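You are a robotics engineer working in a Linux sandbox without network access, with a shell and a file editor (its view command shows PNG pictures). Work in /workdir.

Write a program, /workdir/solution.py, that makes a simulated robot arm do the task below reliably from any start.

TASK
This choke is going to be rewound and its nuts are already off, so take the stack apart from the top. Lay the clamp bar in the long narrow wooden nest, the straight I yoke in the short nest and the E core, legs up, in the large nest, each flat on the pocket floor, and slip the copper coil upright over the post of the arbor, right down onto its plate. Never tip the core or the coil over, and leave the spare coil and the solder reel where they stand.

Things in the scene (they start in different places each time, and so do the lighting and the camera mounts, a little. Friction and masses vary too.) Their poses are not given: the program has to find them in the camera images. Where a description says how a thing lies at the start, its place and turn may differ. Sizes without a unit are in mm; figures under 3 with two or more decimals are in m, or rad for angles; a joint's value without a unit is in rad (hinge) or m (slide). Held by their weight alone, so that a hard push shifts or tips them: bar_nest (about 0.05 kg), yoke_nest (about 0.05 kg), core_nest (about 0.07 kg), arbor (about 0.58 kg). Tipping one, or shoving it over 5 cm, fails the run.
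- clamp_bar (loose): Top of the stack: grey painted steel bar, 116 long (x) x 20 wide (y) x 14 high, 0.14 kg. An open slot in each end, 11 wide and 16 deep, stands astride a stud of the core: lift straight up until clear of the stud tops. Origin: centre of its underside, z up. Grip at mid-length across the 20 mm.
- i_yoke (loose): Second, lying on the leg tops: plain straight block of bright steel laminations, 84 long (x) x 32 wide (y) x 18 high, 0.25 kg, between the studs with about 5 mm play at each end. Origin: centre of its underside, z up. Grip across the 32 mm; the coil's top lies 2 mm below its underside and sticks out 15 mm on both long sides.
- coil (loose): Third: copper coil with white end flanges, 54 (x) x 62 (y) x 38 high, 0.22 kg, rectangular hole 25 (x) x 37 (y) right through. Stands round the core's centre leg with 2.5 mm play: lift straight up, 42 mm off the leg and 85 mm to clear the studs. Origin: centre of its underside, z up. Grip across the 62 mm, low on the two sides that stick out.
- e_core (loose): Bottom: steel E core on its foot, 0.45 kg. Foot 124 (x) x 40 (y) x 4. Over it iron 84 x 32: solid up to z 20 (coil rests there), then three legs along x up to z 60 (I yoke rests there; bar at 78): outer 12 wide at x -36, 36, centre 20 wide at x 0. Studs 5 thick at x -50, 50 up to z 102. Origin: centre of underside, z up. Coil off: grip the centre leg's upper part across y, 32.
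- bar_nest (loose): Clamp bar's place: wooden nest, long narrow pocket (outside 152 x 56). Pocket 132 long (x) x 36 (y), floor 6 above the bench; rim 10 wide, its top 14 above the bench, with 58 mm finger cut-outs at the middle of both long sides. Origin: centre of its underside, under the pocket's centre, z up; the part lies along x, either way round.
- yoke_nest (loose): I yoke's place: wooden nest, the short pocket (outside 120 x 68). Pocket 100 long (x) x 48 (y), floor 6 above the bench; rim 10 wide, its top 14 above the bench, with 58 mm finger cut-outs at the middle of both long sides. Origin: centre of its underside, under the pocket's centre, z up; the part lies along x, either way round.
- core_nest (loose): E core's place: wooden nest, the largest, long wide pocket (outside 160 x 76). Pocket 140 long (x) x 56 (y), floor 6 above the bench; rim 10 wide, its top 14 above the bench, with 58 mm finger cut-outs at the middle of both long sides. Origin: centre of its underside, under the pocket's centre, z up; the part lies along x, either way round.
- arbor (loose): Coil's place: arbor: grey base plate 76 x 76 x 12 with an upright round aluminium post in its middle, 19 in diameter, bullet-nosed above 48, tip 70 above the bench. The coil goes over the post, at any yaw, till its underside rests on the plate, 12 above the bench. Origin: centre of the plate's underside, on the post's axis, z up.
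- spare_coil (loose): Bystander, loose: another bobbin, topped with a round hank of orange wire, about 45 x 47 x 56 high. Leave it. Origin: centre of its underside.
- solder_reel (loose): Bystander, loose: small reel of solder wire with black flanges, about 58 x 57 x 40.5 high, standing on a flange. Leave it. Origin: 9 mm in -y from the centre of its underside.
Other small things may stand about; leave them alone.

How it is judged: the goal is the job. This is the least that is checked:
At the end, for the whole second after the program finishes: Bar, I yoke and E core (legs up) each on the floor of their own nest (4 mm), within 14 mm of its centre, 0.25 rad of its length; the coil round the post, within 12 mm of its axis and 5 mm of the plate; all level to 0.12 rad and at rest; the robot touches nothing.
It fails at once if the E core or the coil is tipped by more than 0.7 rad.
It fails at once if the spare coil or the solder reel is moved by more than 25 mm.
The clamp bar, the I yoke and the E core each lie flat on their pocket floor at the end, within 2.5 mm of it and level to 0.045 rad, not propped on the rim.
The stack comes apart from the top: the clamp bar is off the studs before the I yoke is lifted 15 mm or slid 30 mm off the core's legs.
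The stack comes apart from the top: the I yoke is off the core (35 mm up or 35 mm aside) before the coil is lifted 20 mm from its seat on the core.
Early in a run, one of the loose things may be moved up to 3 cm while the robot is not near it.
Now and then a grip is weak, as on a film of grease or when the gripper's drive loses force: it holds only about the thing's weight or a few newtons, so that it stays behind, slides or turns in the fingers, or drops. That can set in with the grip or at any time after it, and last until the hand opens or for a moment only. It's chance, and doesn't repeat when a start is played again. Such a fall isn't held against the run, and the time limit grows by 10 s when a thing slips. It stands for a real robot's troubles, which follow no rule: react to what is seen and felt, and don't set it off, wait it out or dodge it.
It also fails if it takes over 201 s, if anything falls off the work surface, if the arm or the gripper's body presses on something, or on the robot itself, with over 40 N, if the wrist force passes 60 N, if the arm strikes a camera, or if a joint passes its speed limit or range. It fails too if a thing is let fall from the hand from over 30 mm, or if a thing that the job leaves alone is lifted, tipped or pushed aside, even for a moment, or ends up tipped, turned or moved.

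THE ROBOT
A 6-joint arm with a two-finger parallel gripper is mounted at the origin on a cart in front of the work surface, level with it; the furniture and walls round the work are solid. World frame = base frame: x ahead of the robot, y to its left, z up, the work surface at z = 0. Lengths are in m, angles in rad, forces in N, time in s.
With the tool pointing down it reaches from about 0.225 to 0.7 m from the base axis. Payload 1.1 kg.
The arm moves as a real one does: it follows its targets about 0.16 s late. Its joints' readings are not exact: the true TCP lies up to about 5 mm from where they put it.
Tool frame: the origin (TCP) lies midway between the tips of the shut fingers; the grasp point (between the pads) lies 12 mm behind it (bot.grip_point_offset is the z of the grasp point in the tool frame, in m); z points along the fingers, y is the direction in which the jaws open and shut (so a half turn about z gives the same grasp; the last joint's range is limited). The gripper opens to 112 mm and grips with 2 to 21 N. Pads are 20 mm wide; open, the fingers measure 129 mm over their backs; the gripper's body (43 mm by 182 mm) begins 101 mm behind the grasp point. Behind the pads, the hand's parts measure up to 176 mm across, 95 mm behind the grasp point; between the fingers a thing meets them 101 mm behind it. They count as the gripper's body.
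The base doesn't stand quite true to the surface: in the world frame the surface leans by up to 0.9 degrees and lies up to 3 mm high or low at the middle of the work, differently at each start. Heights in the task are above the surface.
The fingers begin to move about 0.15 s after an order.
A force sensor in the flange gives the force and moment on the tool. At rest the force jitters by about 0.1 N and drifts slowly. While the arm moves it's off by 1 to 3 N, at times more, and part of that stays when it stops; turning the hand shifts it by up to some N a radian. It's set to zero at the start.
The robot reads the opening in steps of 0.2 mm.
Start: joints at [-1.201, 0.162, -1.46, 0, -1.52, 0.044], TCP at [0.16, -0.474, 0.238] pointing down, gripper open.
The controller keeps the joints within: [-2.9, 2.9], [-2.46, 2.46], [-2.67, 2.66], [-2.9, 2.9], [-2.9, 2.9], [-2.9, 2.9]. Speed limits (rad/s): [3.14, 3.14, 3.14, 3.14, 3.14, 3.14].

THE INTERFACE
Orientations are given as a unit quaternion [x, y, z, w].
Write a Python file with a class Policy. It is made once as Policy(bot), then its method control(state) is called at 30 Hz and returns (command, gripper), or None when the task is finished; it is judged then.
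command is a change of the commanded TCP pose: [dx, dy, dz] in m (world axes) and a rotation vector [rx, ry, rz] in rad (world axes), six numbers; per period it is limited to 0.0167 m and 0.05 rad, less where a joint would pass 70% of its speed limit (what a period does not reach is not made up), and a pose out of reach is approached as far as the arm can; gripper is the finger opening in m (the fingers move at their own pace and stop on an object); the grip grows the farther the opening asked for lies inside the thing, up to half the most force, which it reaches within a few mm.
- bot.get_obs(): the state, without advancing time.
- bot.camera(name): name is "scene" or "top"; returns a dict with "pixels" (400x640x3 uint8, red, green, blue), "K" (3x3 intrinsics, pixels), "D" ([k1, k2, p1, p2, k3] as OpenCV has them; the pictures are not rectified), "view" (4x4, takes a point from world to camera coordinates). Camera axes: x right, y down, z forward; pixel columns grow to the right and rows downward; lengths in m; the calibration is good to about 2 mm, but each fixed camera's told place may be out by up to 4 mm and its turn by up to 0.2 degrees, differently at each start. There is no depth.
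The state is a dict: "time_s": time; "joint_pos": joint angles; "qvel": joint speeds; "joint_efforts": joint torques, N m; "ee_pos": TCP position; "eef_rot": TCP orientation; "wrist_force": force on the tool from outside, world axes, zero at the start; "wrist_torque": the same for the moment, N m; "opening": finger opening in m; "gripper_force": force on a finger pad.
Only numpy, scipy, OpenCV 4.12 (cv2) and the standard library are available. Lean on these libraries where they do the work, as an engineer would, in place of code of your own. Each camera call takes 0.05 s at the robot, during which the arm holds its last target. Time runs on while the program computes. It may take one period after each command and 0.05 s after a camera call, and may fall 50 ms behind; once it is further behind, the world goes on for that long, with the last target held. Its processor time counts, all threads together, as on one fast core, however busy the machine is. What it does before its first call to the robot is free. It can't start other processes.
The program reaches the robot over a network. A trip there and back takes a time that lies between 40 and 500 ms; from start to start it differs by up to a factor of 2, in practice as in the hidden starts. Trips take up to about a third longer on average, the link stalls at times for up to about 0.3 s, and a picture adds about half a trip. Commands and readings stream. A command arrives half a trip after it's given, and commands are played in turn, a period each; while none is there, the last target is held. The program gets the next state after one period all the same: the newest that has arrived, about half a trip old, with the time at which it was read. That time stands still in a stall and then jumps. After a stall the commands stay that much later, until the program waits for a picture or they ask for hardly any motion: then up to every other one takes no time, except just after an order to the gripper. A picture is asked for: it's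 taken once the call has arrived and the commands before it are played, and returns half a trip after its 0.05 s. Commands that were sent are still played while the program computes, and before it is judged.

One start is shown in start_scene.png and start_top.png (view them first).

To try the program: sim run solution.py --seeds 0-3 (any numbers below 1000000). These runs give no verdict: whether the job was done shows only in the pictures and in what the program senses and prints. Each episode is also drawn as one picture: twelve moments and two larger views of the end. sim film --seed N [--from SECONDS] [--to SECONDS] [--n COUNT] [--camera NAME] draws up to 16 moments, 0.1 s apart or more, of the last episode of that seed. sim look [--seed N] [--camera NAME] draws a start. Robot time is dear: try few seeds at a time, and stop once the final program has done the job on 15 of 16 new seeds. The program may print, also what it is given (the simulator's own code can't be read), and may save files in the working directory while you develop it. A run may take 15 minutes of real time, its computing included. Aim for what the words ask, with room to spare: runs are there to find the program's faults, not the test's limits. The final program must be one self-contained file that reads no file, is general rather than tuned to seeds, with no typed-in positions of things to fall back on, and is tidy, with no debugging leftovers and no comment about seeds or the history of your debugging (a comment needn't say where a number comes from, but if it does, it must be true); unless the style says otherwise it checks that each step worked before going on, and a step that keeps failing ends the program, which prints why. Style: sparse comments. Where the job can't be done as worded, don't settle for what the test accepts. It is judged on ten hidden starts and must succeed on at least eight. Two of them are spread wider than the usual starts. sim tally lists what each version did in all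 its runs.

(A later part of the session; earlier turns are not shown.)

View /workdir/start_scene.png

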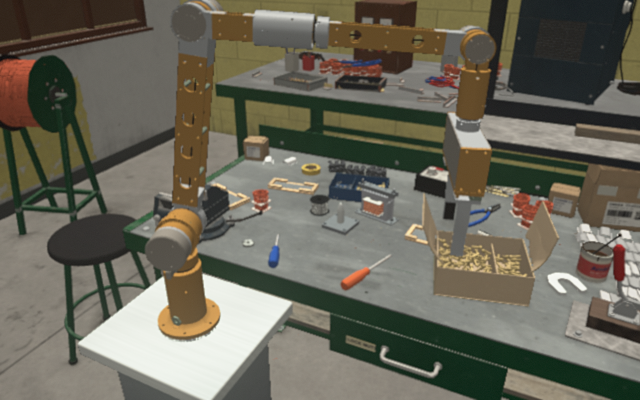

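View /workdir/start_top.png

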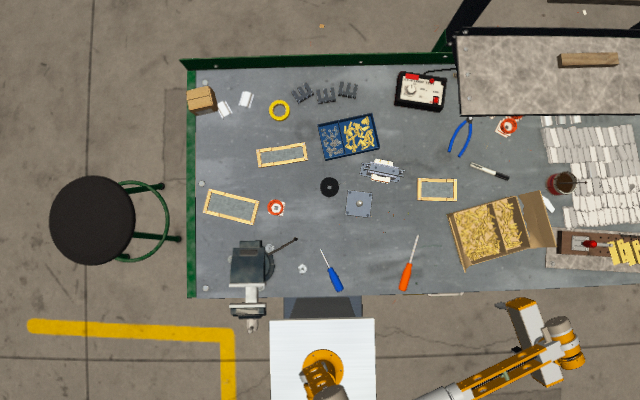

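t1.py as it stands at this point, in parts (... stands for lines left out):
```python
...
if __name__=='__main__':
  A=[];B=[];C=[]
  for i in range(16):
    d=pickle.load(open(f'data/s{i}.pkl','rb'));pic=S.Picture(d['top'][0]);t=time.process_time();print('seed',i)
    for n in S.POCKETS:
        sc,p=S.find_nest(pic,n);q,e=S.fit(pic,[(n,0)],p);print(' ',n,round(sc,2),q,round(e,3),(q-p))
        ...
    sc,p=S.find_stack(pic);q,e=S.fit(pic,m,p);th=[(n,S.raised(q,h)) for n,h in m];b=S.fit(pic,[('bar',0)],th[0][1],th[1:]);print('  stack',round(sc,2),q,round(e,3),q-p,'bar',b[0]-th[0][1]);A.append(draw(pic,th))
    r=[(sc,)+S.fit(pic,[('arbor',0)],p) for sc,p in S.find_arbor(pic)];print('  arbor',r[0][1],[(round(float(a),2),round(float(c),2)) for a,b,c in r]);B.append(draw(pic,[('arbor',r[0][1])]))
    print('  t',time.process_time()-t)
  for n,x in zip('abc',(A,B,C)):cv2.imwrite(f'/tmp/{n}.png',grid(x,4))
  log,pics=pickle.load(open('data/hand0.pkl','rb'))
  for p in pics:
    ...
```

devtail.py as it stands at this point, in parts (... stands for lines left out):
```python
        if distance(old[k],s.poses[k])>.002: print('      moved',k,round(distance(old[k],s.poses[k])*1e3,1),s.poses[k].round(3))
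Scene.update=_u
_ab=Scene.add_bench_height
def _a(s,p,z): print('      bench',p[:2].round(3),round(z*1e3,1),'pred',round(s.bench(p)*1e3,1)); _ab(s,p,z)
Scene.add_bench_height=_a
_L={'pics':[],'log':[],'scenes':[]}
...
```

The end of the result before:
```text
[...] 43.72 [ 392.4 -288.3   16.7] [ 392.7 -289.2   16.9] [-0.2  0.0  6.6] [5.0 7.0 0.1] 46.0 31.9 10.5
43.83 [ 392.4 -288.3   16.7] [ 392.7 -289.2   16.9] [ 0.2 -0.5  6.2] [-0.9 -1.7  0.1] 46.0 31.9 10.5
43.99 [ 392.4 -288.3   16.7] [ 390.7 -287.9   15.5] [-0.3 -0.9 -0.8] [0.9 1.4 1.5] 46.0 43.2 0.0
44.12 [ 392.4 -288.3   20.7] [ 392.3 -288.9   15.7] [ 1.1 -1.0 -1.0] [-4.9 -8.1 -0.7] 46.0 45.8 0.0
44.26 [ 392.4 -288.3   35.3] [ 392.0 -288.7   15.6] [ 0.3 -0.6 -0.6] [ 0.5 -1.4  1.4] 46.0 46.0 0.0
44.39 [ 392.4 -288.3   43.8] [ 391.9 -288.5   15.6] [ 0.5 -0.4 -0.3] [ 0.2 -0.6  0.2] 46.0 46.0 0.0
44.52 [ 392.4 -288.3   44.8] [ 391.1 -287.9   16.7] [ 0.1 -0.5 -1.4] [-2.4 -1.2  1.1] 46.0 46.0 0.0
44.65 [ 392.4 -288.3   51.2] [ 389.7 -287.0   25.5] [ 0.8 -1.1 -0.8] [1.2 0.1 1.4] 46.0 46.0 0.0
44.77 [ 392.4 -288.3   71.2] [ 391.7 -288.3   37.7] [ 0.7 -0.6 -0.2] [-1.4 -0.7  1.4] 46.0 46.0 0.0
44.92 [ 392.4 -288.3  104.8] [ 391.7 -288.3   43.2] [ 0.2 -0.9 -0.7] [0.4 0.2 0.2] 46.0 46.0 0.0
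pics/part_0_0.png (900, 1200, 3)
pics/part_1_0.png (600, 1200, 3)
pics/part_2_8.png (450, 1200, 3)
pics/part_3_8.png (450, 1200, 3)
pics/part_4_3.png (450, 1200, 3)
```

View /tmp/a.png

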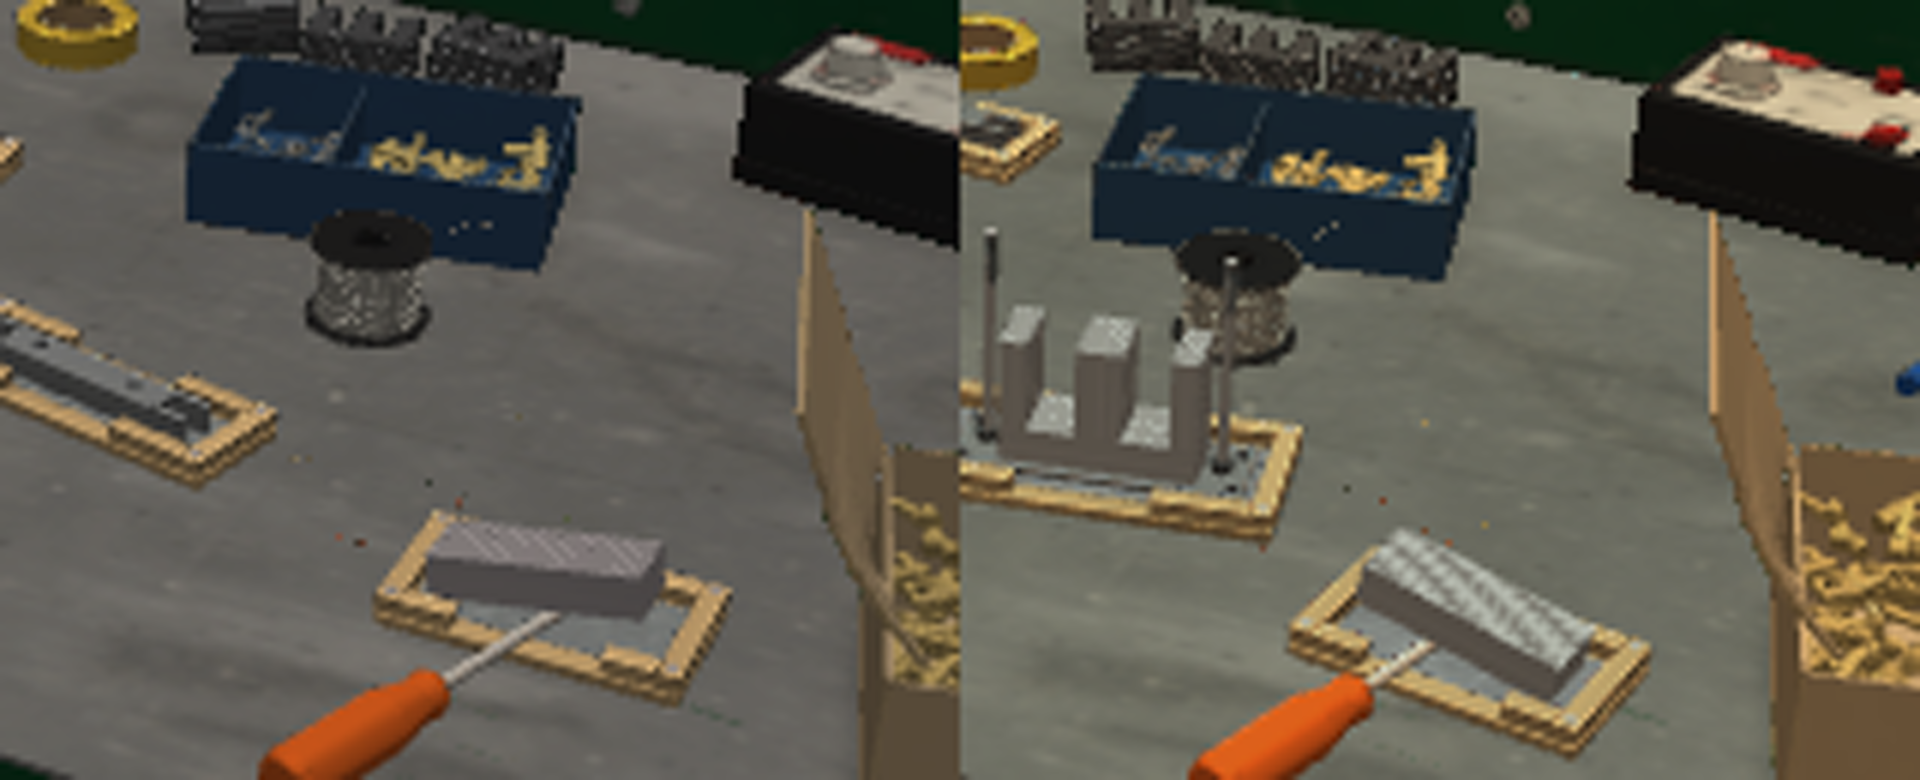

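```bash
cd /workdir; mkdir -p looks; for i in $(seq 18 5 213) $(seq 220 249); do f=$(sim look --seed $i --camera top | awk '{print $2}'); mv $f looks/$i.png; done; python3 -c "
from v import *
print(cv2.imread('looks/18.png').shape)
for n,ss in(('a',range(18,214,5)),('b',range(220,250))):
  im=[]
  for i in ss:
    a=cv2.imread(f'looks/{i}.png');k=a.shape[1]/640;a=cv2.resize(a[int(110*k):int(295*k),int(175*k):int(495*k)],(400,231),interpolation=cv2.INTER_CUBIC);cv2.putText(a,str(i),(3,14),0,.5,(0,255,255));im.append(a)
  cv2.imwrite(f'/tmp/{n}.png',grid(im,5))"
```

View /tmp/a.png

View /tmp/b.png

```text
(400, 640, 3)
```

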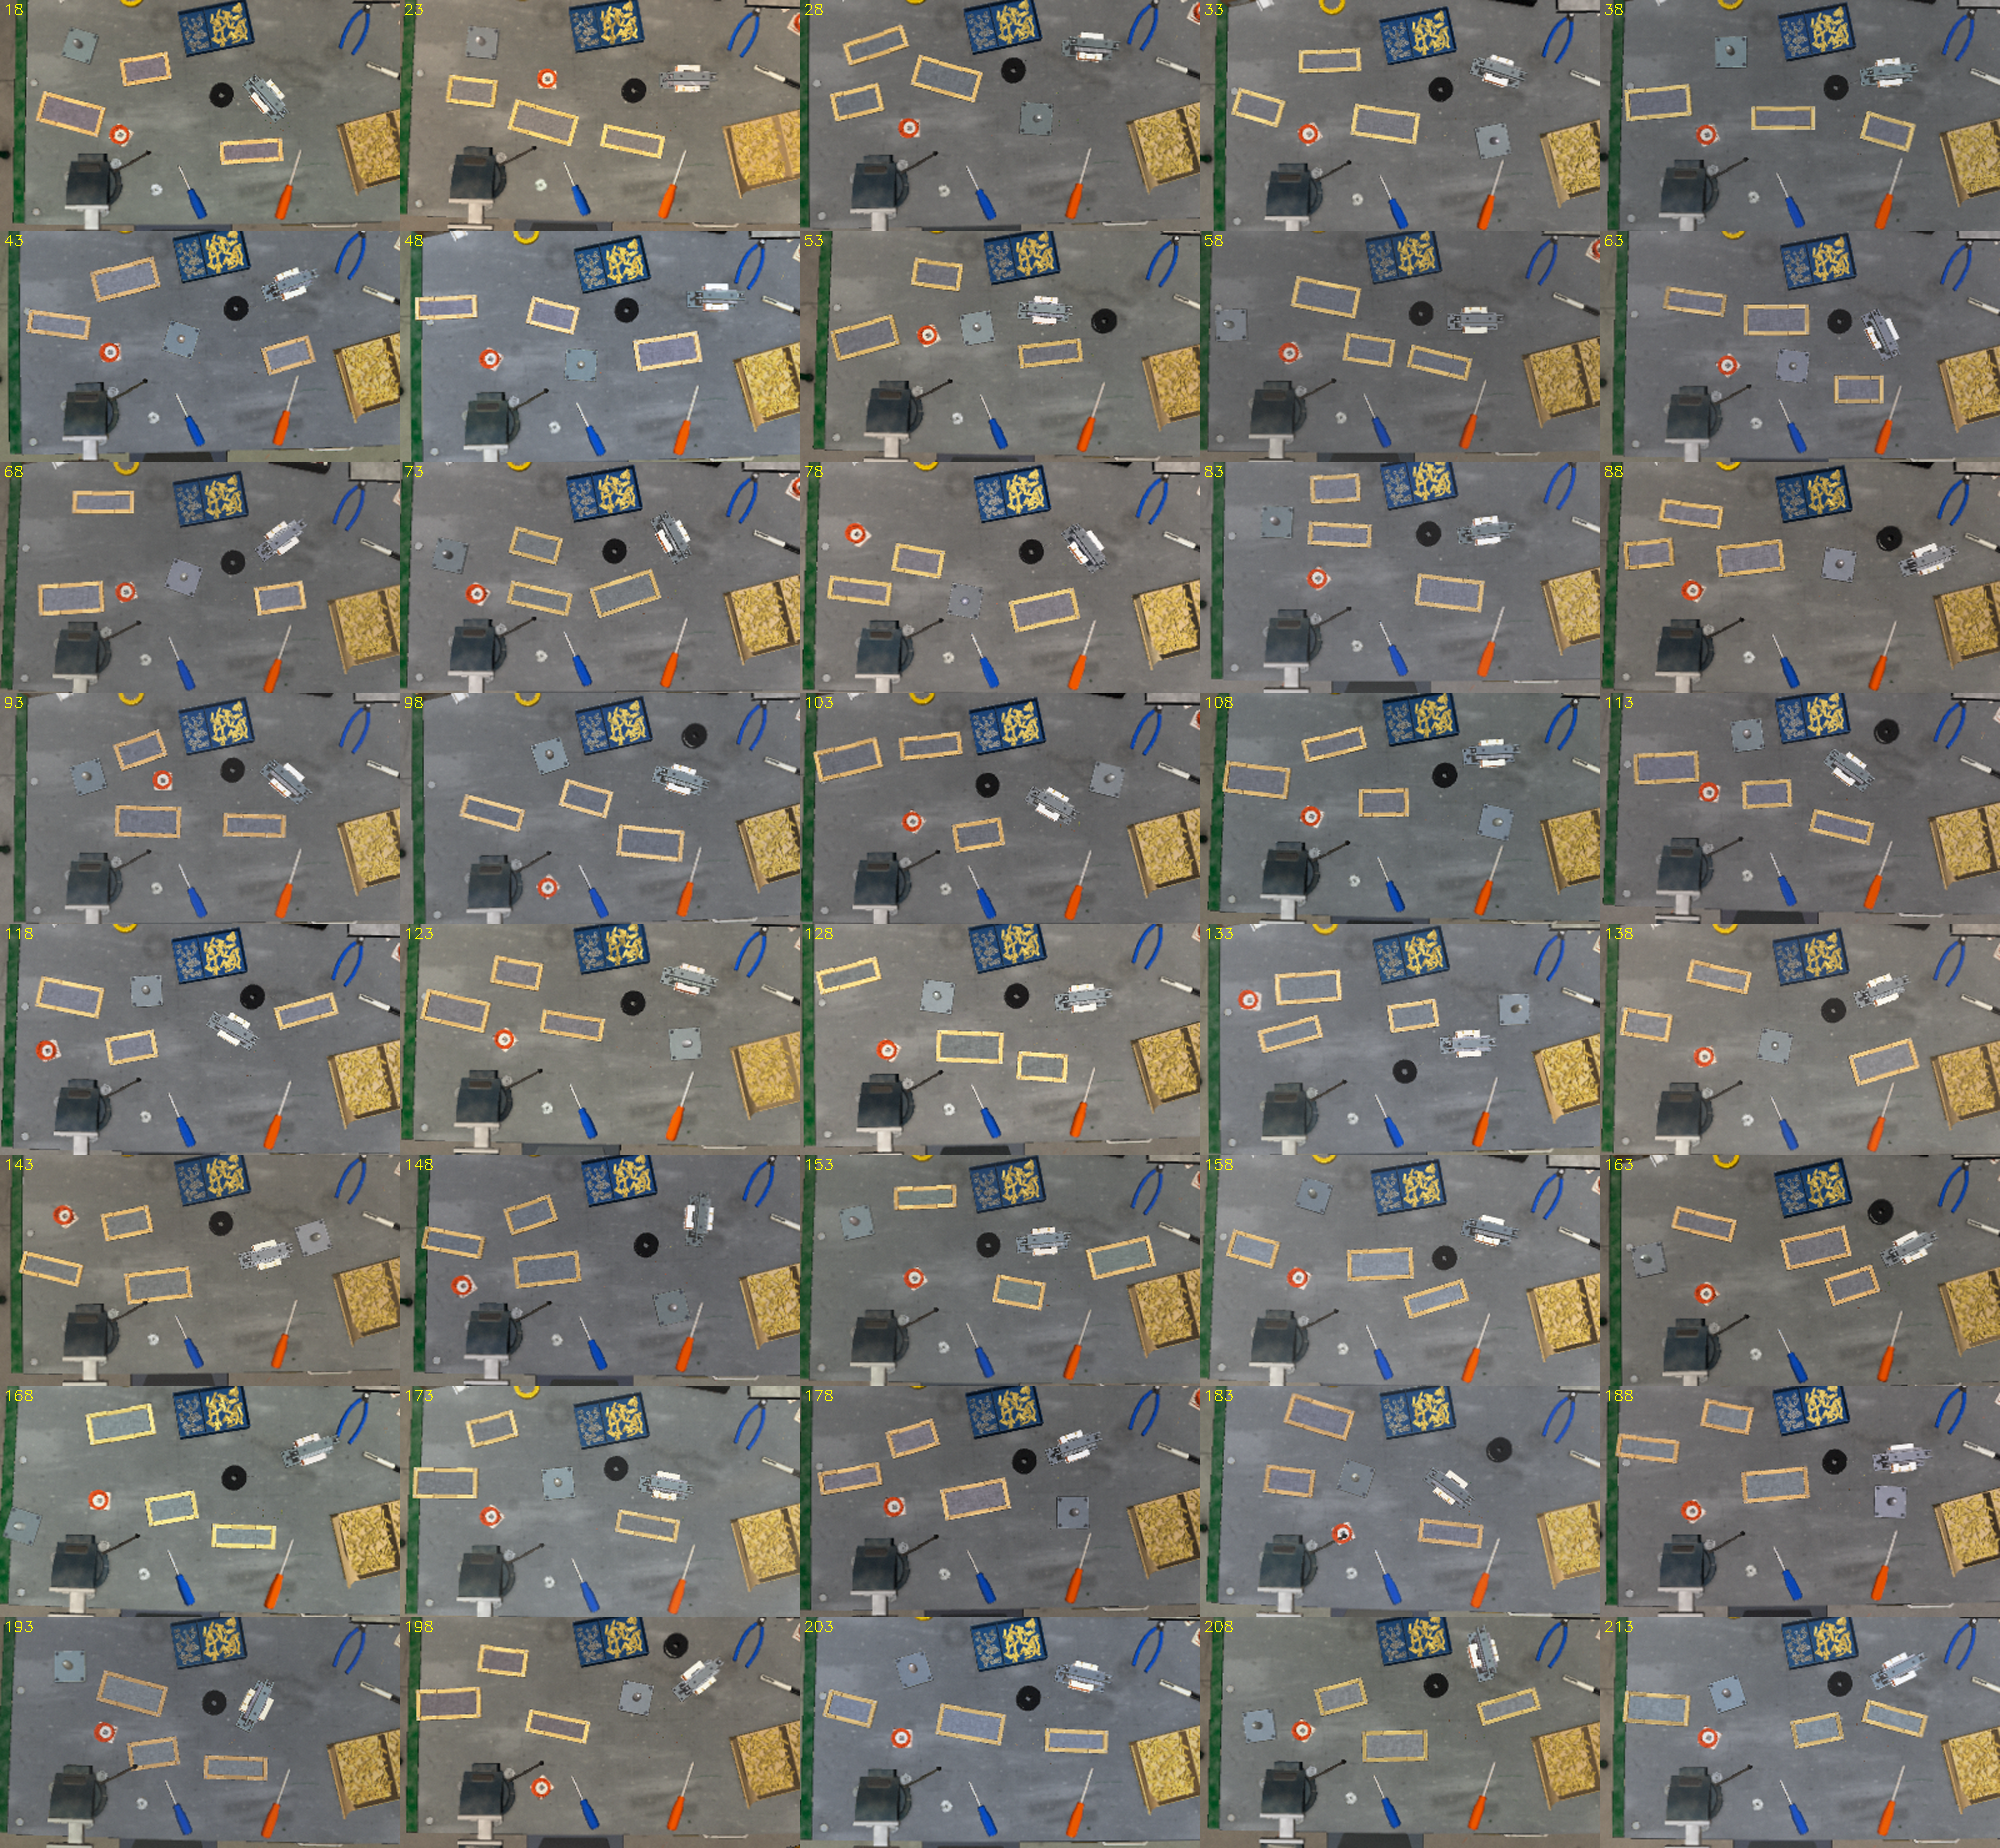

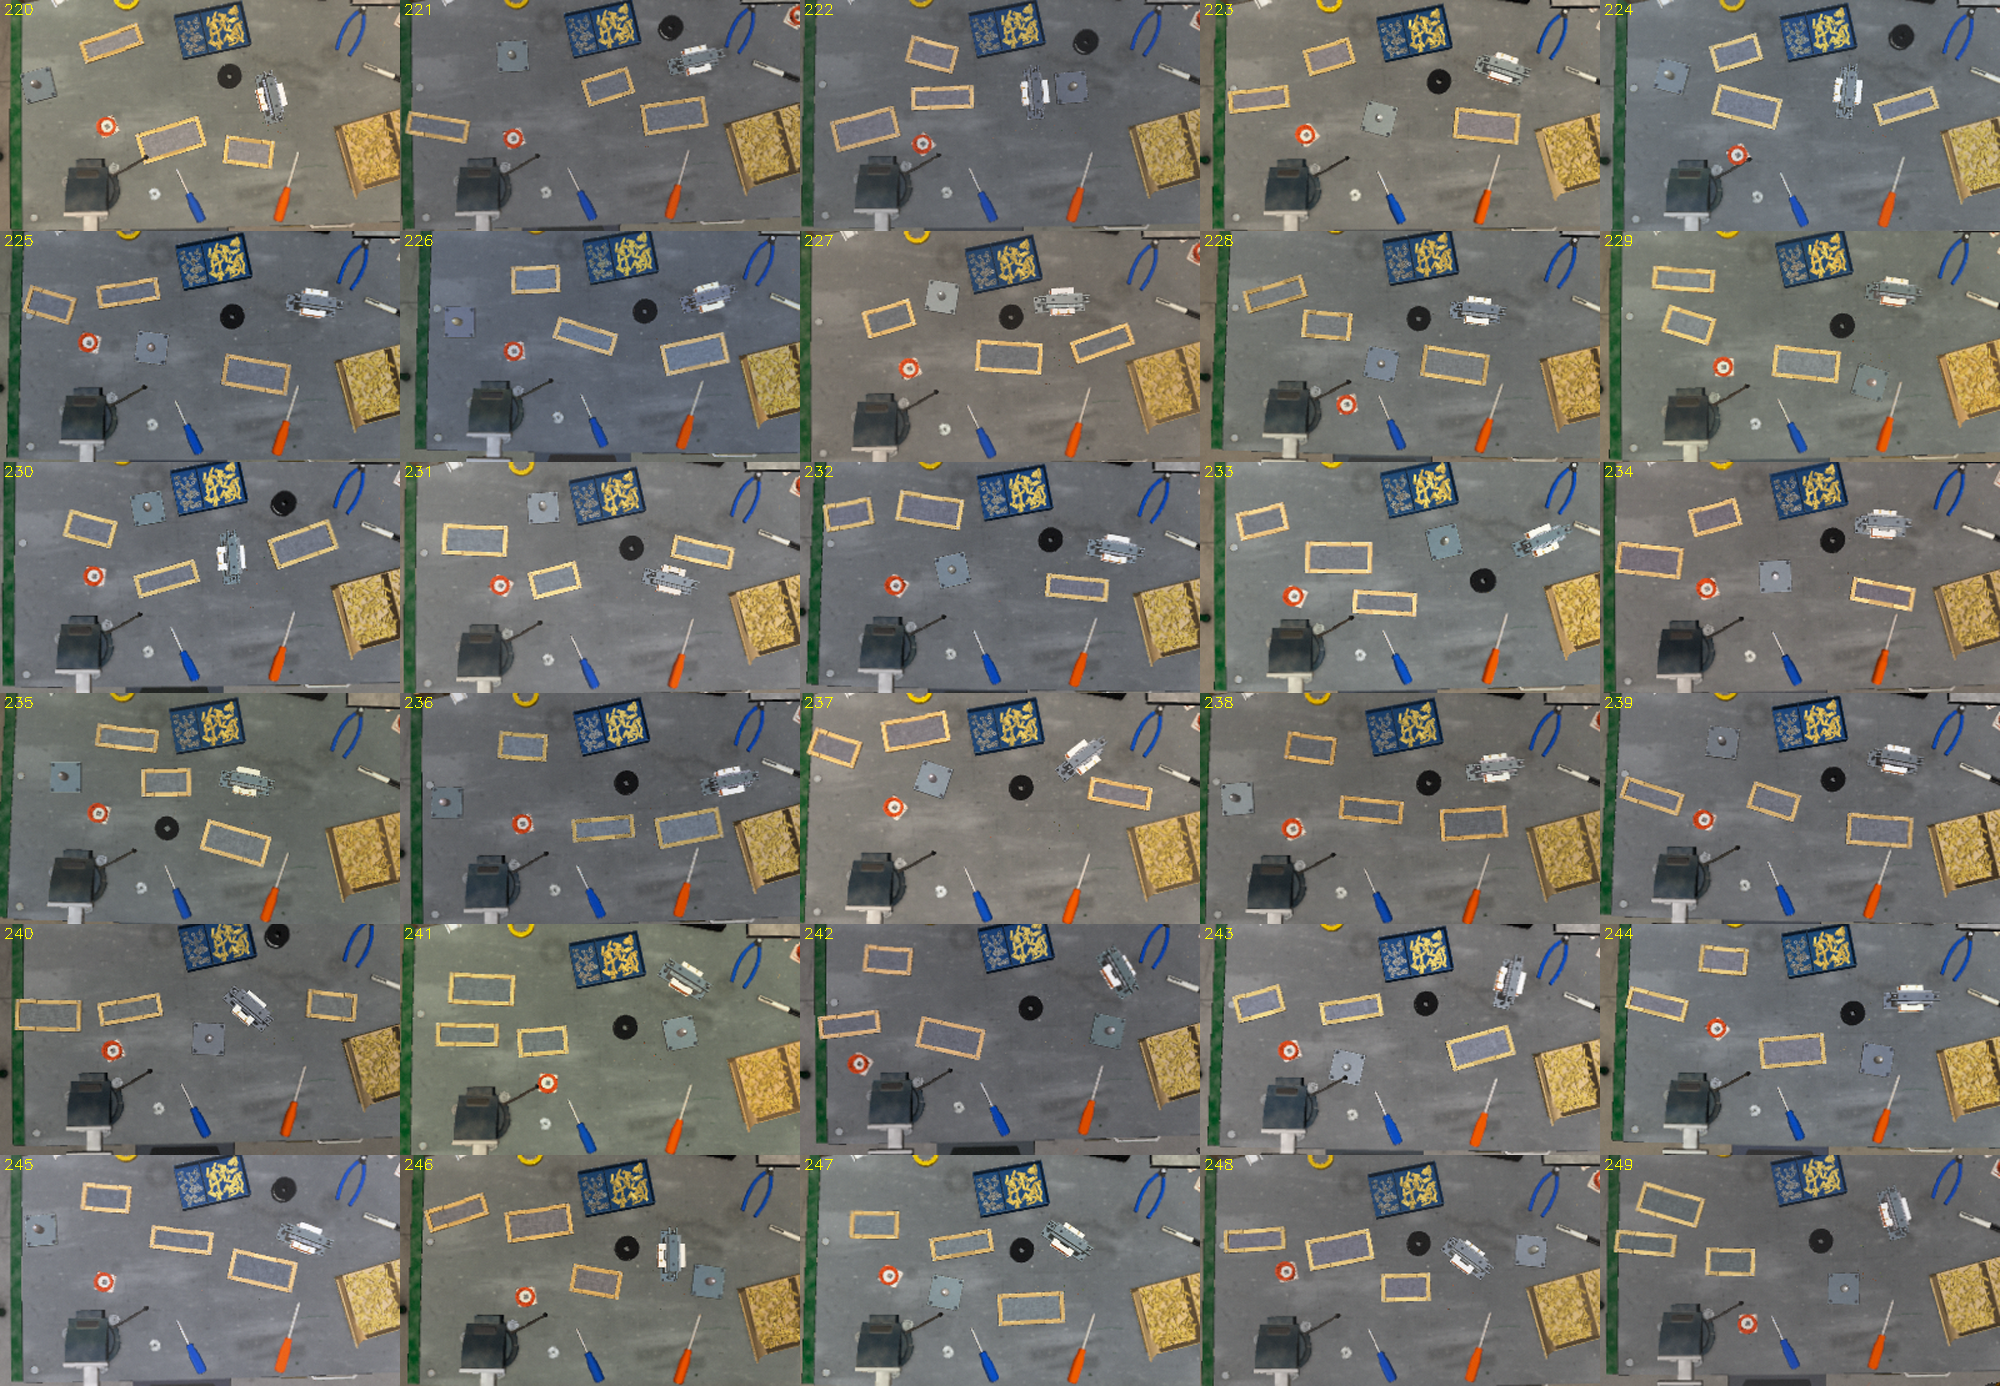

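```bash
cd /workdir; python3 - <<'E'
s=open('solution.py').read()
def rep(a,b,n=1):
    global s
    assert s.count(a)>=1,a
    s=s.replace(a,b)
def between(a,b,new):
    global s
    i=s.index(a);j=s.index(b,i) if b else len(s)
    s=s[:i]+new+s[j:]
rep("HAND_PLATE = (0.043, 0.172)","HAND_PLATE = (0.0408, 0.171)")
rep("REACH = (0.26, 0.74)","REACH = (0.26, 0.76)")
rep("TRAVEL_HEIGHT = 0.2\n","")
rep("FLOOR_HEIGHT, RIM_HEIGHT, POST_HEIGHT = 0.006, 0.014, 0.070\n","FLOOR_HEIGHT, RIM_HEIGHT, RIM_WIDTH, CUT_OUT = 0.006, 0.014, 0.010, 0.058\nPOST_HEIGHT = 0.070\nMOST_NEST_SHIFT = 0.043\n")
rep('''def wrapped(''','''def offset(pose, x, y, z):
    """A pose moved along its own axes."""
    return pose + np.r_[turned([x, y], pose[3]), z, 0]


def wrapped(''')
between("    def arm_minus_camera","    def level",'''    def to_camera(self, pose):
        return pose + np.array([self.skew[0](pose), self.skew[1](pose), 0, 0])

    def to_arm(self, pose):
        return 2 * pose - self.to_camera(pose)

''')
rep("tcp - self.arm_minus_camera(tcp)","self.to_camera(tcp)")
between("    def find_stack(self):","    def refine",'''    def find_stack(self):
        """Fit what is left of the stack as one piece."""
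        known = self.poses.get("core")
        starts = [] if known is None else [known]
        if "coil" in self.stacked:
            score, pose = find_flanges(self.picture, None if known is None else around(known, 0.06))
            starts += [pose] if score > 0.5 else []
        else:
            starts += [offset(known, x, y, 0) for x in (-0.008, 0.008) for y in (-0.006, 0.006)]
        if not starts:
            raise Failure("cannot find the choke")
        members = [(name, PARTS[name].seat) for name in self.stacked]
        pose = best_fit(self.picture, members, map(self.level, starts), self.others(*self.stacked))
        self.poses.update((name, raised(pose, seat)) for name, seat in members)

''')
rep("def find_stack(picture, near=None)","def find_flanges(picture, near=None)")
rep('''        self.poses[name], misfit = fit(self.picture, [(name, 0)], self.poses[name], self.others(name))
        return misfit
''','''        self.poses[name] = fit(self.picture, [(name, 0)], self.poses[name], self.others(name))[0]
''')
rep('''def search(''','''def best_fit(picture, members, starts, others):
    return min((fit(picture, members, start, others) for start in starts), key=lambda result: result[1])[0]


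def search(''')
between("        fits = [fit(picture","        if name in self.stacked and not",'''        starts = [self.resting(name, start, heights) for start in starts]
        self.poses[name] = self.resting(name, best_fit(picture, [(name, 0)], starts, self.others(name)), heights)
''')
rep('''                paint(own, placed(rectangle(*POCKETS[name]), pose), FLOOR_HEIGHT)
''','''                paint(own, placed(rectangle(*POCKETS[name]), pose), FLOOR_HEIGHT)
                paint(own, placed(rectangle(CUT_OUT, POCKETS[name][1] + 2.5 * RIM_WIDTH), pose), FLOOR_HEIGHT)
''')
rep('''    def route(self''','''    def intrusion(self, nest):
        """Map of any thin bright thing, such as a tool's shaft, that reaches into a nest through a cut-out."""
        pose, picture = self.poses[nest], self.picture
        ridges = cv2.morphologyEx(picture.plan_view(picture.rgb[..., 2], pose[2] + RIM_HEIGHT), cv2.MORPH_TOPHAT, disc(3))
        local = np.abs(turned(MAP_XY - pose[:2], -pose[3]))
        beyond = local[..., 1] - POCKETS[nest][1] / 2
        labels, count = ndimage.label((ridges > 0.25 * bench_colour(picture)[2]) & (local[..., 0] < 0.04)
                                      & (beyond < 0.03), np.ones((3, 3)))
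        for label in range(1, count + 1):
            if beyond[labels == label].min() < 0 and beyond[labels == label].max() > 0.02:
                return labels == label
        return np.zeros(MAP_SHAPE, bool)

    def way_out(self, name):
        """The shift that draws a part's nest out from under an intruding shaft, or None if there is no need."""
        part = PARTS[name]
        nest, shaft = self.poses[part.goal], MAP_XY[self.intrusion(part.goal)]
        if not len(shaft):
            return None
        along = np.linalg.svd(shaft - shaft.mean(0))[2][0]
        along *= np.sign(along @ (nest[:2] - shaft.mean(0)))
        across = turned([0, 1], nest[3])
        across *= np.sign(across @ along)
        depth = ((shaft - nest[:2]) @ across).max() + part.width / 2
        shift = np.r_[along * min(MOST_NEST_SHIFT, (depth + 0.02) / (across @ along)), 0, 0]
        size = np.array(POCKETS[part.goal]) + 2 * RIM_WIDTH
        heights = np.maximum(self.known_heights(part.goal), self.clutter_heights())
        if depth - shift[:2] @ across > 0.005 or under(heights, *size, nest + shift).max() > 0:
            raise Failure(f"something lies in the {part.goal} and the nest cannot be drawn clear of it")
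        return shift

    def destination(self, name):
        """Where the part's underside is to go: the middle of its goal, unless a shaft reaches that far."""
        part = PARTS[name]
        pose = raised(self.poses[part.goal], part.rest)
        if name not in self.shafts:
            return pose
        side = turned(MAP_XY[self.shafts[name]] - pose[:2], -pose[3])[:, 1]
        dodge = np.clip(part.width / 2 + 0.005 - np.abs(side).min(), 0, 0.0055)
        return offset(pose, 0, -np.sign(side.mean()) * dodge, 0)

    def grip_offset(self, name, start, goal):
        """How far from mid-length to grip so that the fingers have room at both ends of the trip."""
        part = PARTS[name]
        heights = np.maximum(self.known_heights(name), self.clutter_heights())
        heights = np.maximum(heights, LOW * cv2.dilate(np.float32(self.shafts.get(name, 0 * heights)), disc(1)))

        def cost(x):
            return abs(x) + sum(np.mean(under(heights, 0.021, part.grip_width + 0.04, offset(pose, x, 0, 0))
                                        > pose[2] - self.bench(pose) + part.grip) for pose in (start, goal))

        return min([0, -0.008, 0.008, -0.016, 0.016], key=cost) if name in ("bar", "yoke") else 0

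    def route(self''')
rep("        self.stacked = list(PARTS)\n","        self.stacked = list(PARTS)\n        self.shafts = {}\n")
rep("(radius > REACH[1] - 0.03)","(radius > REACH[1] - 0.05)")
rep("(reach > REACH[1] - 0.06)","(reach > REACH[1] - 0.08)")
rep('''        if self.held_width and self.state["opening"] < self.held_width - 0.005:''','''        if self.held_width and self.state["opening"] < self.held_width - 0.005 and self.state["gripper_force"] < 0.5:''')
rep('''    def step(self''','''    def upright_pose(self):
        """The TCP pose that would put the top of the hand where it is now, were the hand exactly upright."""
        return self.pose() - np.r_[HAND_TOP * self.rotation().apply([0, 0, 1])[:2], 0, 0]

    def step(self''')
between("    def align(self):","    def follow",'''    def align(self, tolerance):
        """If the target has drifted from the readings, reset it and point straight down; only in free air."""
        if np.abs(self.upright_pose() - self.target)[:3].max() >= tolerance:
            self.target = self.pose()
            down = Rotation.from_euler("xz", [np.pi, self.target[3]])
            yield np.r_[0, 0, 0, np.clip((down * self.rotation().inv()).as_rotvec(), -0.02, 0.02)]

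''')
between("    def travel(self","    def lower",'''    def travel(self, pose):
        """Up, across and down; the arm passes high near its base, where the tall furniture is."""
        ends = [np.r_[end[:2], max(end[2], np.interp(np.hypot(*end[:2]), [0.6, 0.7], [0.2, 0.16])), end[3]]
                for end in (self.target, pose)]
        yield from self.follow([*ends, pose], 0.3)

    def rise(self, z):
        """Go straight up, starting slowly: joint friction throws a quick start sideways."""
        for height, speed in ((0.005, 0.008), (0.008, 0.025)):
            for _ in range(round(height / speed * RATE)):
                yield from self.step(raised(self.target, speed / RATE))
        yield from self.follow([self.at_height(max(z, self.target[2]))], 0.07, 0.12)

''')
rep('''        self.held_width = self.state["opening"]
''','''        if self.state["gripper_force"] < 6:
            raise Setback("the grip is weak")
        self.held_width = self.state["opening"]
''')
between("    def run(self):",None,'''    def run(self):
        try:
            self.scene = Scene((yield from self.clear_view()))
            yield from self.arm.align(0)
            yield from self.calibrate()
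            for name in PARTS:
                yield from self.put_away(name)
            astray = [name for name in PARTS if not self.scene.is_home(name)]
            if astray:
                raise Failure(f"out of place at the end: {', '.join(astray)}")
            self.say("done")
        except Failure as failure:
            self.say(f"giving up: {failure}")

    def clear_view(self):
        yield from self.arm.travel(LOOK_POSE)
        picture = yield from self.arm.look()
        yield from self.arm.align(0.003)
        return picture

    def persist(self, what, action):
        """Repeat an action that leaves the parts where they are until it works."""
        for _ in range(ATTEMPTS):
            try:
                return (yield from action())
            except Setback as setback:
                self.say(f"{what}: {setback}")
                yield from self.arm.set_opening(self.arm.state["opening"] + 0.01)
            self.scene.update((yield from self.clear_view()))
        raise Failure(f"{what} failed {ATTEMPTS} times")

    def hover(self, name, pose):
        """Bring the hand over a spot on a thing, sight the hand and check that the thing is still there."""
        arm, scene = self.arm, self.scene
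        yield from arm.travel(np.r_[scene.to_arm(pose)[:2], scene.bench(pose) + HOVER_HEIGHT, pose[3]])
        picture = yield from arm.look()
        scene.add_hand_sighting(picture, arm.upright_pose())
        if not scene.hand_seen:
            raise Setback("the hand is not seen")
        if scene.has_moved(picture, *(scene.stacked if name in scene.stacked else [name])):
            raise Setback(f"the {name} has moved")

    def feel(self, name, y, height, margin):
        """Touch a spot on a thing with shut fingers; returns how much higher it is than expected."""
        arm = self.arm
        spot = np.r_[offset(self.scene.poses[name], 0, y, height)[:3], LOOK_POSE[3]]
        arm.opening = 0.0
        yield from self.hover(name, spot)
        yield from arm.follow([raised(self.scene.to_arm(spot), margin)], 0.12)
        touch = yield from arm.lower(spot[2] - 0.015, 3, lead=0.005)
        yield from arm.follow([raised(arm.target, 0.02)], 0.08, 0.12)
        if touch is None:
            raise Setback(f"the fingers did not touch the {name}")
        return touch - spot[2]

    def calibrate(self):
        """Find the height and lean of the bench by touching the stack and the nest farthest from it."""
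        scene = self.scene
        nest = max(POCKETS, key=lambda name: distance(scene.poses[name], scene.poses["bar"]))
        for name, height in (("bar", PARTS["bar"].height), (nest, FLOOR_HEIGHT)):
            error = yield from self.persist(f"touching the {name}", lambda: self.feel(name, 0, height, 0.015))
            scene.add_bench_height(scene.poses[name], error)
            if name == "bar":
                scene.update((yield from self.clear_view()))

    def clear_nest(self, name):
        """Draw a nest by its rim out from under a shaft, which is not ours to move."""
        arm, scene, nest = self.arm, self.scene, PARTS[name].goal
        shift = scene.way_out(name)
        if shift is None:
            return
        self.say(f"something reaches into the {nest}; sliding the nest {np.linalg.norm(shift) / MM:.0f} mm")
        scene.shafts[name] = scene.intrusion(nest)
        target, (length, width) = scene.poses[nest] + shift, POCKETS[nest]
        side = np.sign(turned(shift[:2], -target[3])[1])

        def slide():
            rim, end = (offset(pose, length / 2 - 0.013, side * (width + RIM_WIDTH) / 2, FLOOR_HEIGHT + 0.003)
                        for pose in (scene.poses[nest], target))
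            rim, end = hand_yaws(rim, end)
            arm.opening = RIM_WIDTH + 0.014
            yield from self.hover(nest, rim)
            yield from self.grasp(rim, 0.012, RIM_WIDTH)
            yield from arm.follow([np.r_[scene.to_arm(end)[:2], arm.target[2], end[3]]], 0.025)
            yield from arm.settle()
            yield from arm.set_opening(RIM_WIDTH + 0.01)
            yield from arm.rise(end[2] + 0.02)
            scene.update((yield from self.clear_view()))
            if distance(scene.poses[nest], target) > 0.005:
                raise Setback("it did not follow")

        yield from self.persist(f"sliding the {nest}", slide)

    def put_away(self, name):
        scene, part = self.scene, PARTS[name]
        if part.goal in POCKETS:
            yield from self.clear_nest(name)
        for _ in range(ATTEMPTS):
            self.released_at, landed = None, False
            try:
                landed = yield from self.transfer(name)
            except Setback as setback:
                self.say(f"{name}: {setback}")
                yield from self.arm.set_opening(part.grip_width + 0.02)
            scene.update((yield from self.clear_view()), name, self.released_at)
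            if scene.is_home(name) and (landed or (yield from self.is_down(name))):
                off = distance(scene.poses[name], scene.poses[part.goal])
                self.say(f"the {name} is in place, {off / MM:.1f} mm off centre")
                return
            self.say(f"the {name} is not in place")
        raise Failure(f"the {name} is not in place after {ATTEMPTS} attempts")

    def is_down(self, name):
        """Check by touch that a part at its goal is not propped up."""
        y, margin = (0.025, 0.065) if name == "coil" else (0, 0.016)
        error = yield from self.persist(f"touching the {name}", lambda: self.feel(name, y, PARTS[name].top, margin))
        self.say(f"the top of the {name} is {error / MM:.1f} mm from its proper height")
        self.scene.update((yield from self.clear_view()))
        if error > LANDING_TOLERANCE:
            self.scene.poses[name][2] += error
        return error <= LANDING_TOLERANCE

    def transfer(self, name):
        """Pick a part up and set it down at its goal; says whether it was felt to land at the right height."""
        arm, scene, part = self.arm, self.scene, PARTS[name]
        if name in scene.stacked:
            scene.refine(name)
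        goal = scene.destination(name)
        if name == "coil":
            goal[3] = scene.coil_yaw(scene.poses[name][3])
        start, goal = hand_yaws(scene.poses[name], goal)
        path = scene.route(name, start, goal)
        along = scene.grip_offset(name, start, goal)

        arm.opening = part.grip_width + 0.02
        spot = offset(start, along, 0, part.grip)
        yield from self.hover(name, spot)
        yield from self.grasp(spot, part.top - part.grip + (0.008 if name in scene.stacked else 0.025), part.grip_width)
        self.hold = np.array([along, 0, arm.pose()[2] - start[2]])
        yield from self.carry(path)

        picture = yield from arm.look()
        scene.add_hand_sighting(picture, arm.upright_pose())
        picture.visible &= ~picture.silhouette([(name, self.held_pose())], 4)
        if part.goal in POCKETS and distance(start, goal) > 0.15 and scene.has_moved(picture, part.goal):
            self.say(f"the {part.goal} has moved")
            scene.find_goal(picture, part.goal)
            goal[3] += wrapped(scene.poses[part.goal][3] - goal[3])
        goal[:3] = scene.destination(name)[:3]
        hand = self.hand_pose(goal)
        yield from arm.follow([np.r_[hand[:2], arm.target[2], hand[3]]], 0.05, 0.12)
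        if name == "coil" and (yield from arm.lower(hand[2] + 0.022, 6, lead=0.007, speed=0.03)) is not None:
            yield from self.set_aside(name)
            raise Setback("it would not go over the post")
        error = yield from self.set_down(name, goal)
        if abs(error) < LANDING_TOLERANCE:
            scene.add_bench_height(goal, error)
        return abs(error) < LANDING_TOLERANCE

    def hand_pose(self, pose):
        return offset(self.scene.to_arm(pose), *self.hold)

    def held_pose(self):
        return self.scene.to_camera(offset(self.arm.target, *-self.hold))

    def grasp(self, spot, margin, width):
        """Bring the finger tips down to a spot, feeling for obstacles over the last stretch, and grip."""
        arm, spot = self.arm, self.scene.to_arm(spot)
        above = min(spot[2] + margin, arm.target[2])
        yield from arm.follow([np.r_[spot[:2], max(above, arm.target[2] - 0.01), spot[3]],
                               np.r_[spot[:2], above, spot[3]]], 0.12, 0.2)
        touch = yield from arm.lower(spot[2], 4, lead=0.007, speed=0.04)
        if touch is not None:
            yield from arm.follow([arm.at_height(touch + 0.002)], 0.05, 0.1)
        yield from arm.grip(width)

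    def carry(self, path):
        path = np.array([self.hand_pose(pose) for pose in path])
        yield from self.arm.rise(path[0, 2])
        yield from self.arm.follow(path, 0.2)

    def set_down(self, name, pose):
        """Lower the part until it lands and let go; returns how much higher it landed than expected."""
        arm, part, z = self.arm, PARTS[name], self.hand_pose(pose)[2]
        if name != "coil":
            yield from arm.follow([arm.at_height(min(arm.target[2], z + 0.011))], 0.06, 0.15)
        touch = yield from arm.lower(z - 0.015, part.weight + 3)
        if touch is None:
            touch = arm.pose()[2]
        yield from arm.follow([arm.at_height(touch + MM)], 0.03, 0.15)
        self.released_at = self.held_pose()
        yield from arm.set_opening(part.grip_width + 0.014)
        yield from arm.follow([arm.at_height(pose[2] + part.top + 0.015)], 0.08, 0.15)
        return touch - z

    def set_aside(self, name):
        """Stand the held part on free bench, to be gripped afresh."""
        spot = self.scene.free_spot(name, self.held_pose())
        yield from self.carry(self.scene.route(name, self.held_pose(), spot))
        yield from self.set_down(name, spot)
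''')
rep('''def wrist_has_room(pose):
    return abs(np.arctan2(pose[1], pose[0]) - pose[3]) < 2.7
''','''def hand_yaws(pick, place):
    """Of the equivalent yaws for picking and placing, those that the wrist reaches with the least turning."""
    def reachable(pose):
        poses = [np.r_[pose[:3], wrapped(pose[3]) + turn * np.pi] for turn in (-1, 0, 1)]
        return [pose for pose in poses if abs(np.arctan2(pose[1], pose[0]) - pose[3]) < 2.7]

    return min(((a, b) for a in reachable(pick) for b in reachable(place)),
               key=lambda pair: abs(pair[0][3] - LOOK_POSE[3]) + 3 * abs(pair[1][3] - pair[0][3]))
''')
rep("        self.released_at = None\n        self.job","        self.hold = None\n        self.released_at = None\n        self.job")
rep("        return seen is not None\n","            self.hand_seen = True\n")
rep("        self.shafts = {}\n","        self.shafts = {}\n        self.hand_seen = False\n")
rep('''    def add_bench_height(self, pose, z):''','''    def add_bench_height(self, pose, error):''')
rep("self.bench.add(pose, z)","self.bench.add(pose, self.bench(pose) + error)")
rep("ATTEMPTS = 5\n","HOVER_HEIGHT = 0.135\nLANDING_TOLERANCE = 0.0035\nATTEMPTS = 5\n")
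between("# seat: underside","POCKETS =",'''# Heights above the part's underside: top, where it is gripped, and grip, of the finger tips.
# Heights of its underside above the bench: seat, in the stack, and rest, at its goal.
Part = namedtuple("Part", "length width top grip grip_width weight seat goal rest")
PARTS = {
    "bar": Part(0.116, 0.020, 0.014, 0.0035, 0.020, 1.4, 0.078, "bar nest", 0.006),
    "yoke": Part(0.084, 0.032, 0.018, 0.004, 0.032, 2.5, 0.060, "yoke nest", 0.006),
    "coil": Part(0.054, 0.062, 0.038, 0.007, 0.062, 2.2, 0.020, "arbor", 0.012),
    "core": Part(0.124, 0.040, 0.060, 0.034, 0.032, 4.4, 0.000, "core nest", 0.006),
}
''')
rep('PARTS["bar"].height','PARTS["bar"].top')
rep("min(part.height, 0.06)","part.top")
rep("part.height","part.top")
open('solution.py','w').write(s)
d=open('devtail.py').read().replace("round(z*1e3,1),'pred'","'err',round(z*1e3,1),'pred'")
open('devtail.py','w').write(d)
E
cat > t5.py <<'E'
from v import *
import solution as S,glob,time
np.set_printoptions(precision=3,suppress=True)
ims=[]
for i in range(16):
    pic=S.Picture(pickle.load(open(f'data/s{i}.pkl','rb'))['top'][0]);sc=S.Scene(pic);t=time.process_time()
    H=np.maximum(sc.known_heights(None),sc.clutter_heights());im=cv2.applyColorMap((np.sqrt(H/.17)*255).astype('u1'),cv2.COLORMAP_VIRIDIS);o=[]
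    for k,n in enumerate(S.PARTS):
        w=sc.way_out(n) if n!='coil' else None
        g=sc.destination(n)
        if n=='coil':g[3]=sc.coil_yaw(sc.poses[n][3])
        a,b=S.hand_yaws(sc.poses[n],g);p=sc.route(n,a,b);o.append((w,sc.grip_offset(n,a,b),round(float(np.median(p[:,2])),3)))
        cv2.polylines(im,[((p[:,:2]-S.MAP_ORIGIN)/S.MAP_CELL)[:,::-1].astype('i4')],False,[(255,255,255),(0,0,255),(255,0,255),(255,200,0)][k]);sc.poses[n]=b
    print(i,o,round(time.process_time()-t,2));ims.append(im[::-1,::-1])
cv2.imwrite('/tmp/a.png',grid(ims,4))
E
OMP_NUM_THREADS=1 python3 t5.py; python3 t3.py | grep -v '^\['
```

View /tmp/a.png

```text
0 [(None, 0, 0.038), (None, 0, 0.059), (None, 0, 0.061), (None, 0, 0.058)] 0.62
1 [(None, 0, 0.038), (None, 0, 0.078), (None, 0, 0.107), (None, 0, 0.054)] 0.58
2 [(None, 0, 0.102), (None, 0, 0.128), (None, 0, 0.085), (None, 0, 0.054)] 0.47
3 [(None, 0, 0.068), (None, 0, 0.126), (None, 0, 0.067), (None, 0, 0.054)] 0.42
4 [(None, 0, 0.038), (None, 0, 0.077), (None, 0, 0.097), (None, 0, 0.058)] 0.43
5 [(None, 0, 0.038), (None, 0, 0.043), (None, 0, 0.077), (None, 0, 0.048)] 0.42
6 [(None, 0, 0.075), (None, 0, 0.128), (None, 0, 0.107), (None, 0, 0.048)] 0.42
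7 [(None, 0, 0.038), (None, 0, 0.046), (None, 0, 0.112), (None, 0, 0.094)] 0.42
8 [(None, 0, 0.082), (None, 0, 0.102), (None, 0, 0.051), (None, 0, 0.048)] 0.41
9 [(None, 0, 0.038), (None, 0, 0.047), (None, 0, 0.107), (None, 0, 0.048)] 0.42
10 [(None, 0, 0.038), (None, 0, 0.046), (None, 0, 0.137), (None, 0, 0.054)] 0.42
11 [(None, 0, 0.038), (None, 0, 0.04), (None, 0, 0.134), (None, 0, 0.094)] 0.42
12 [(None, 0, 0.038), (None, 0, 0.128), (None, 0, 0.107), (None, 0, 0.048)] 0.42
13 [(None, 0, 0.084), (None, 0, 0.086), (None, 0, 0.136), (None, 0, 0.053)] 0.41
14 [(None, 0, 0.064), (None, 0, 0.047), (None, 0, 0.119), (None, 0, 0.094)] 0.42
15 [(None, 0, 0.038), (None, 0, 0.043), (None, 0, 0.11), (None, 0, 0.058)] 0.42
none data/run_0.0099.pkl [ 0.59 -0.37  0.14 -2.12]
none data/run_0.0099.pkl [ 0.6  -0.36  0.14 -2.13]
none data/run_0.0099.pkl [ 0.59 -0.36  0.14 -2.14]
width -0.0548529411765674 len -0.1614204545455507 0.4842387726957071 twist 0.30499999999999816
```

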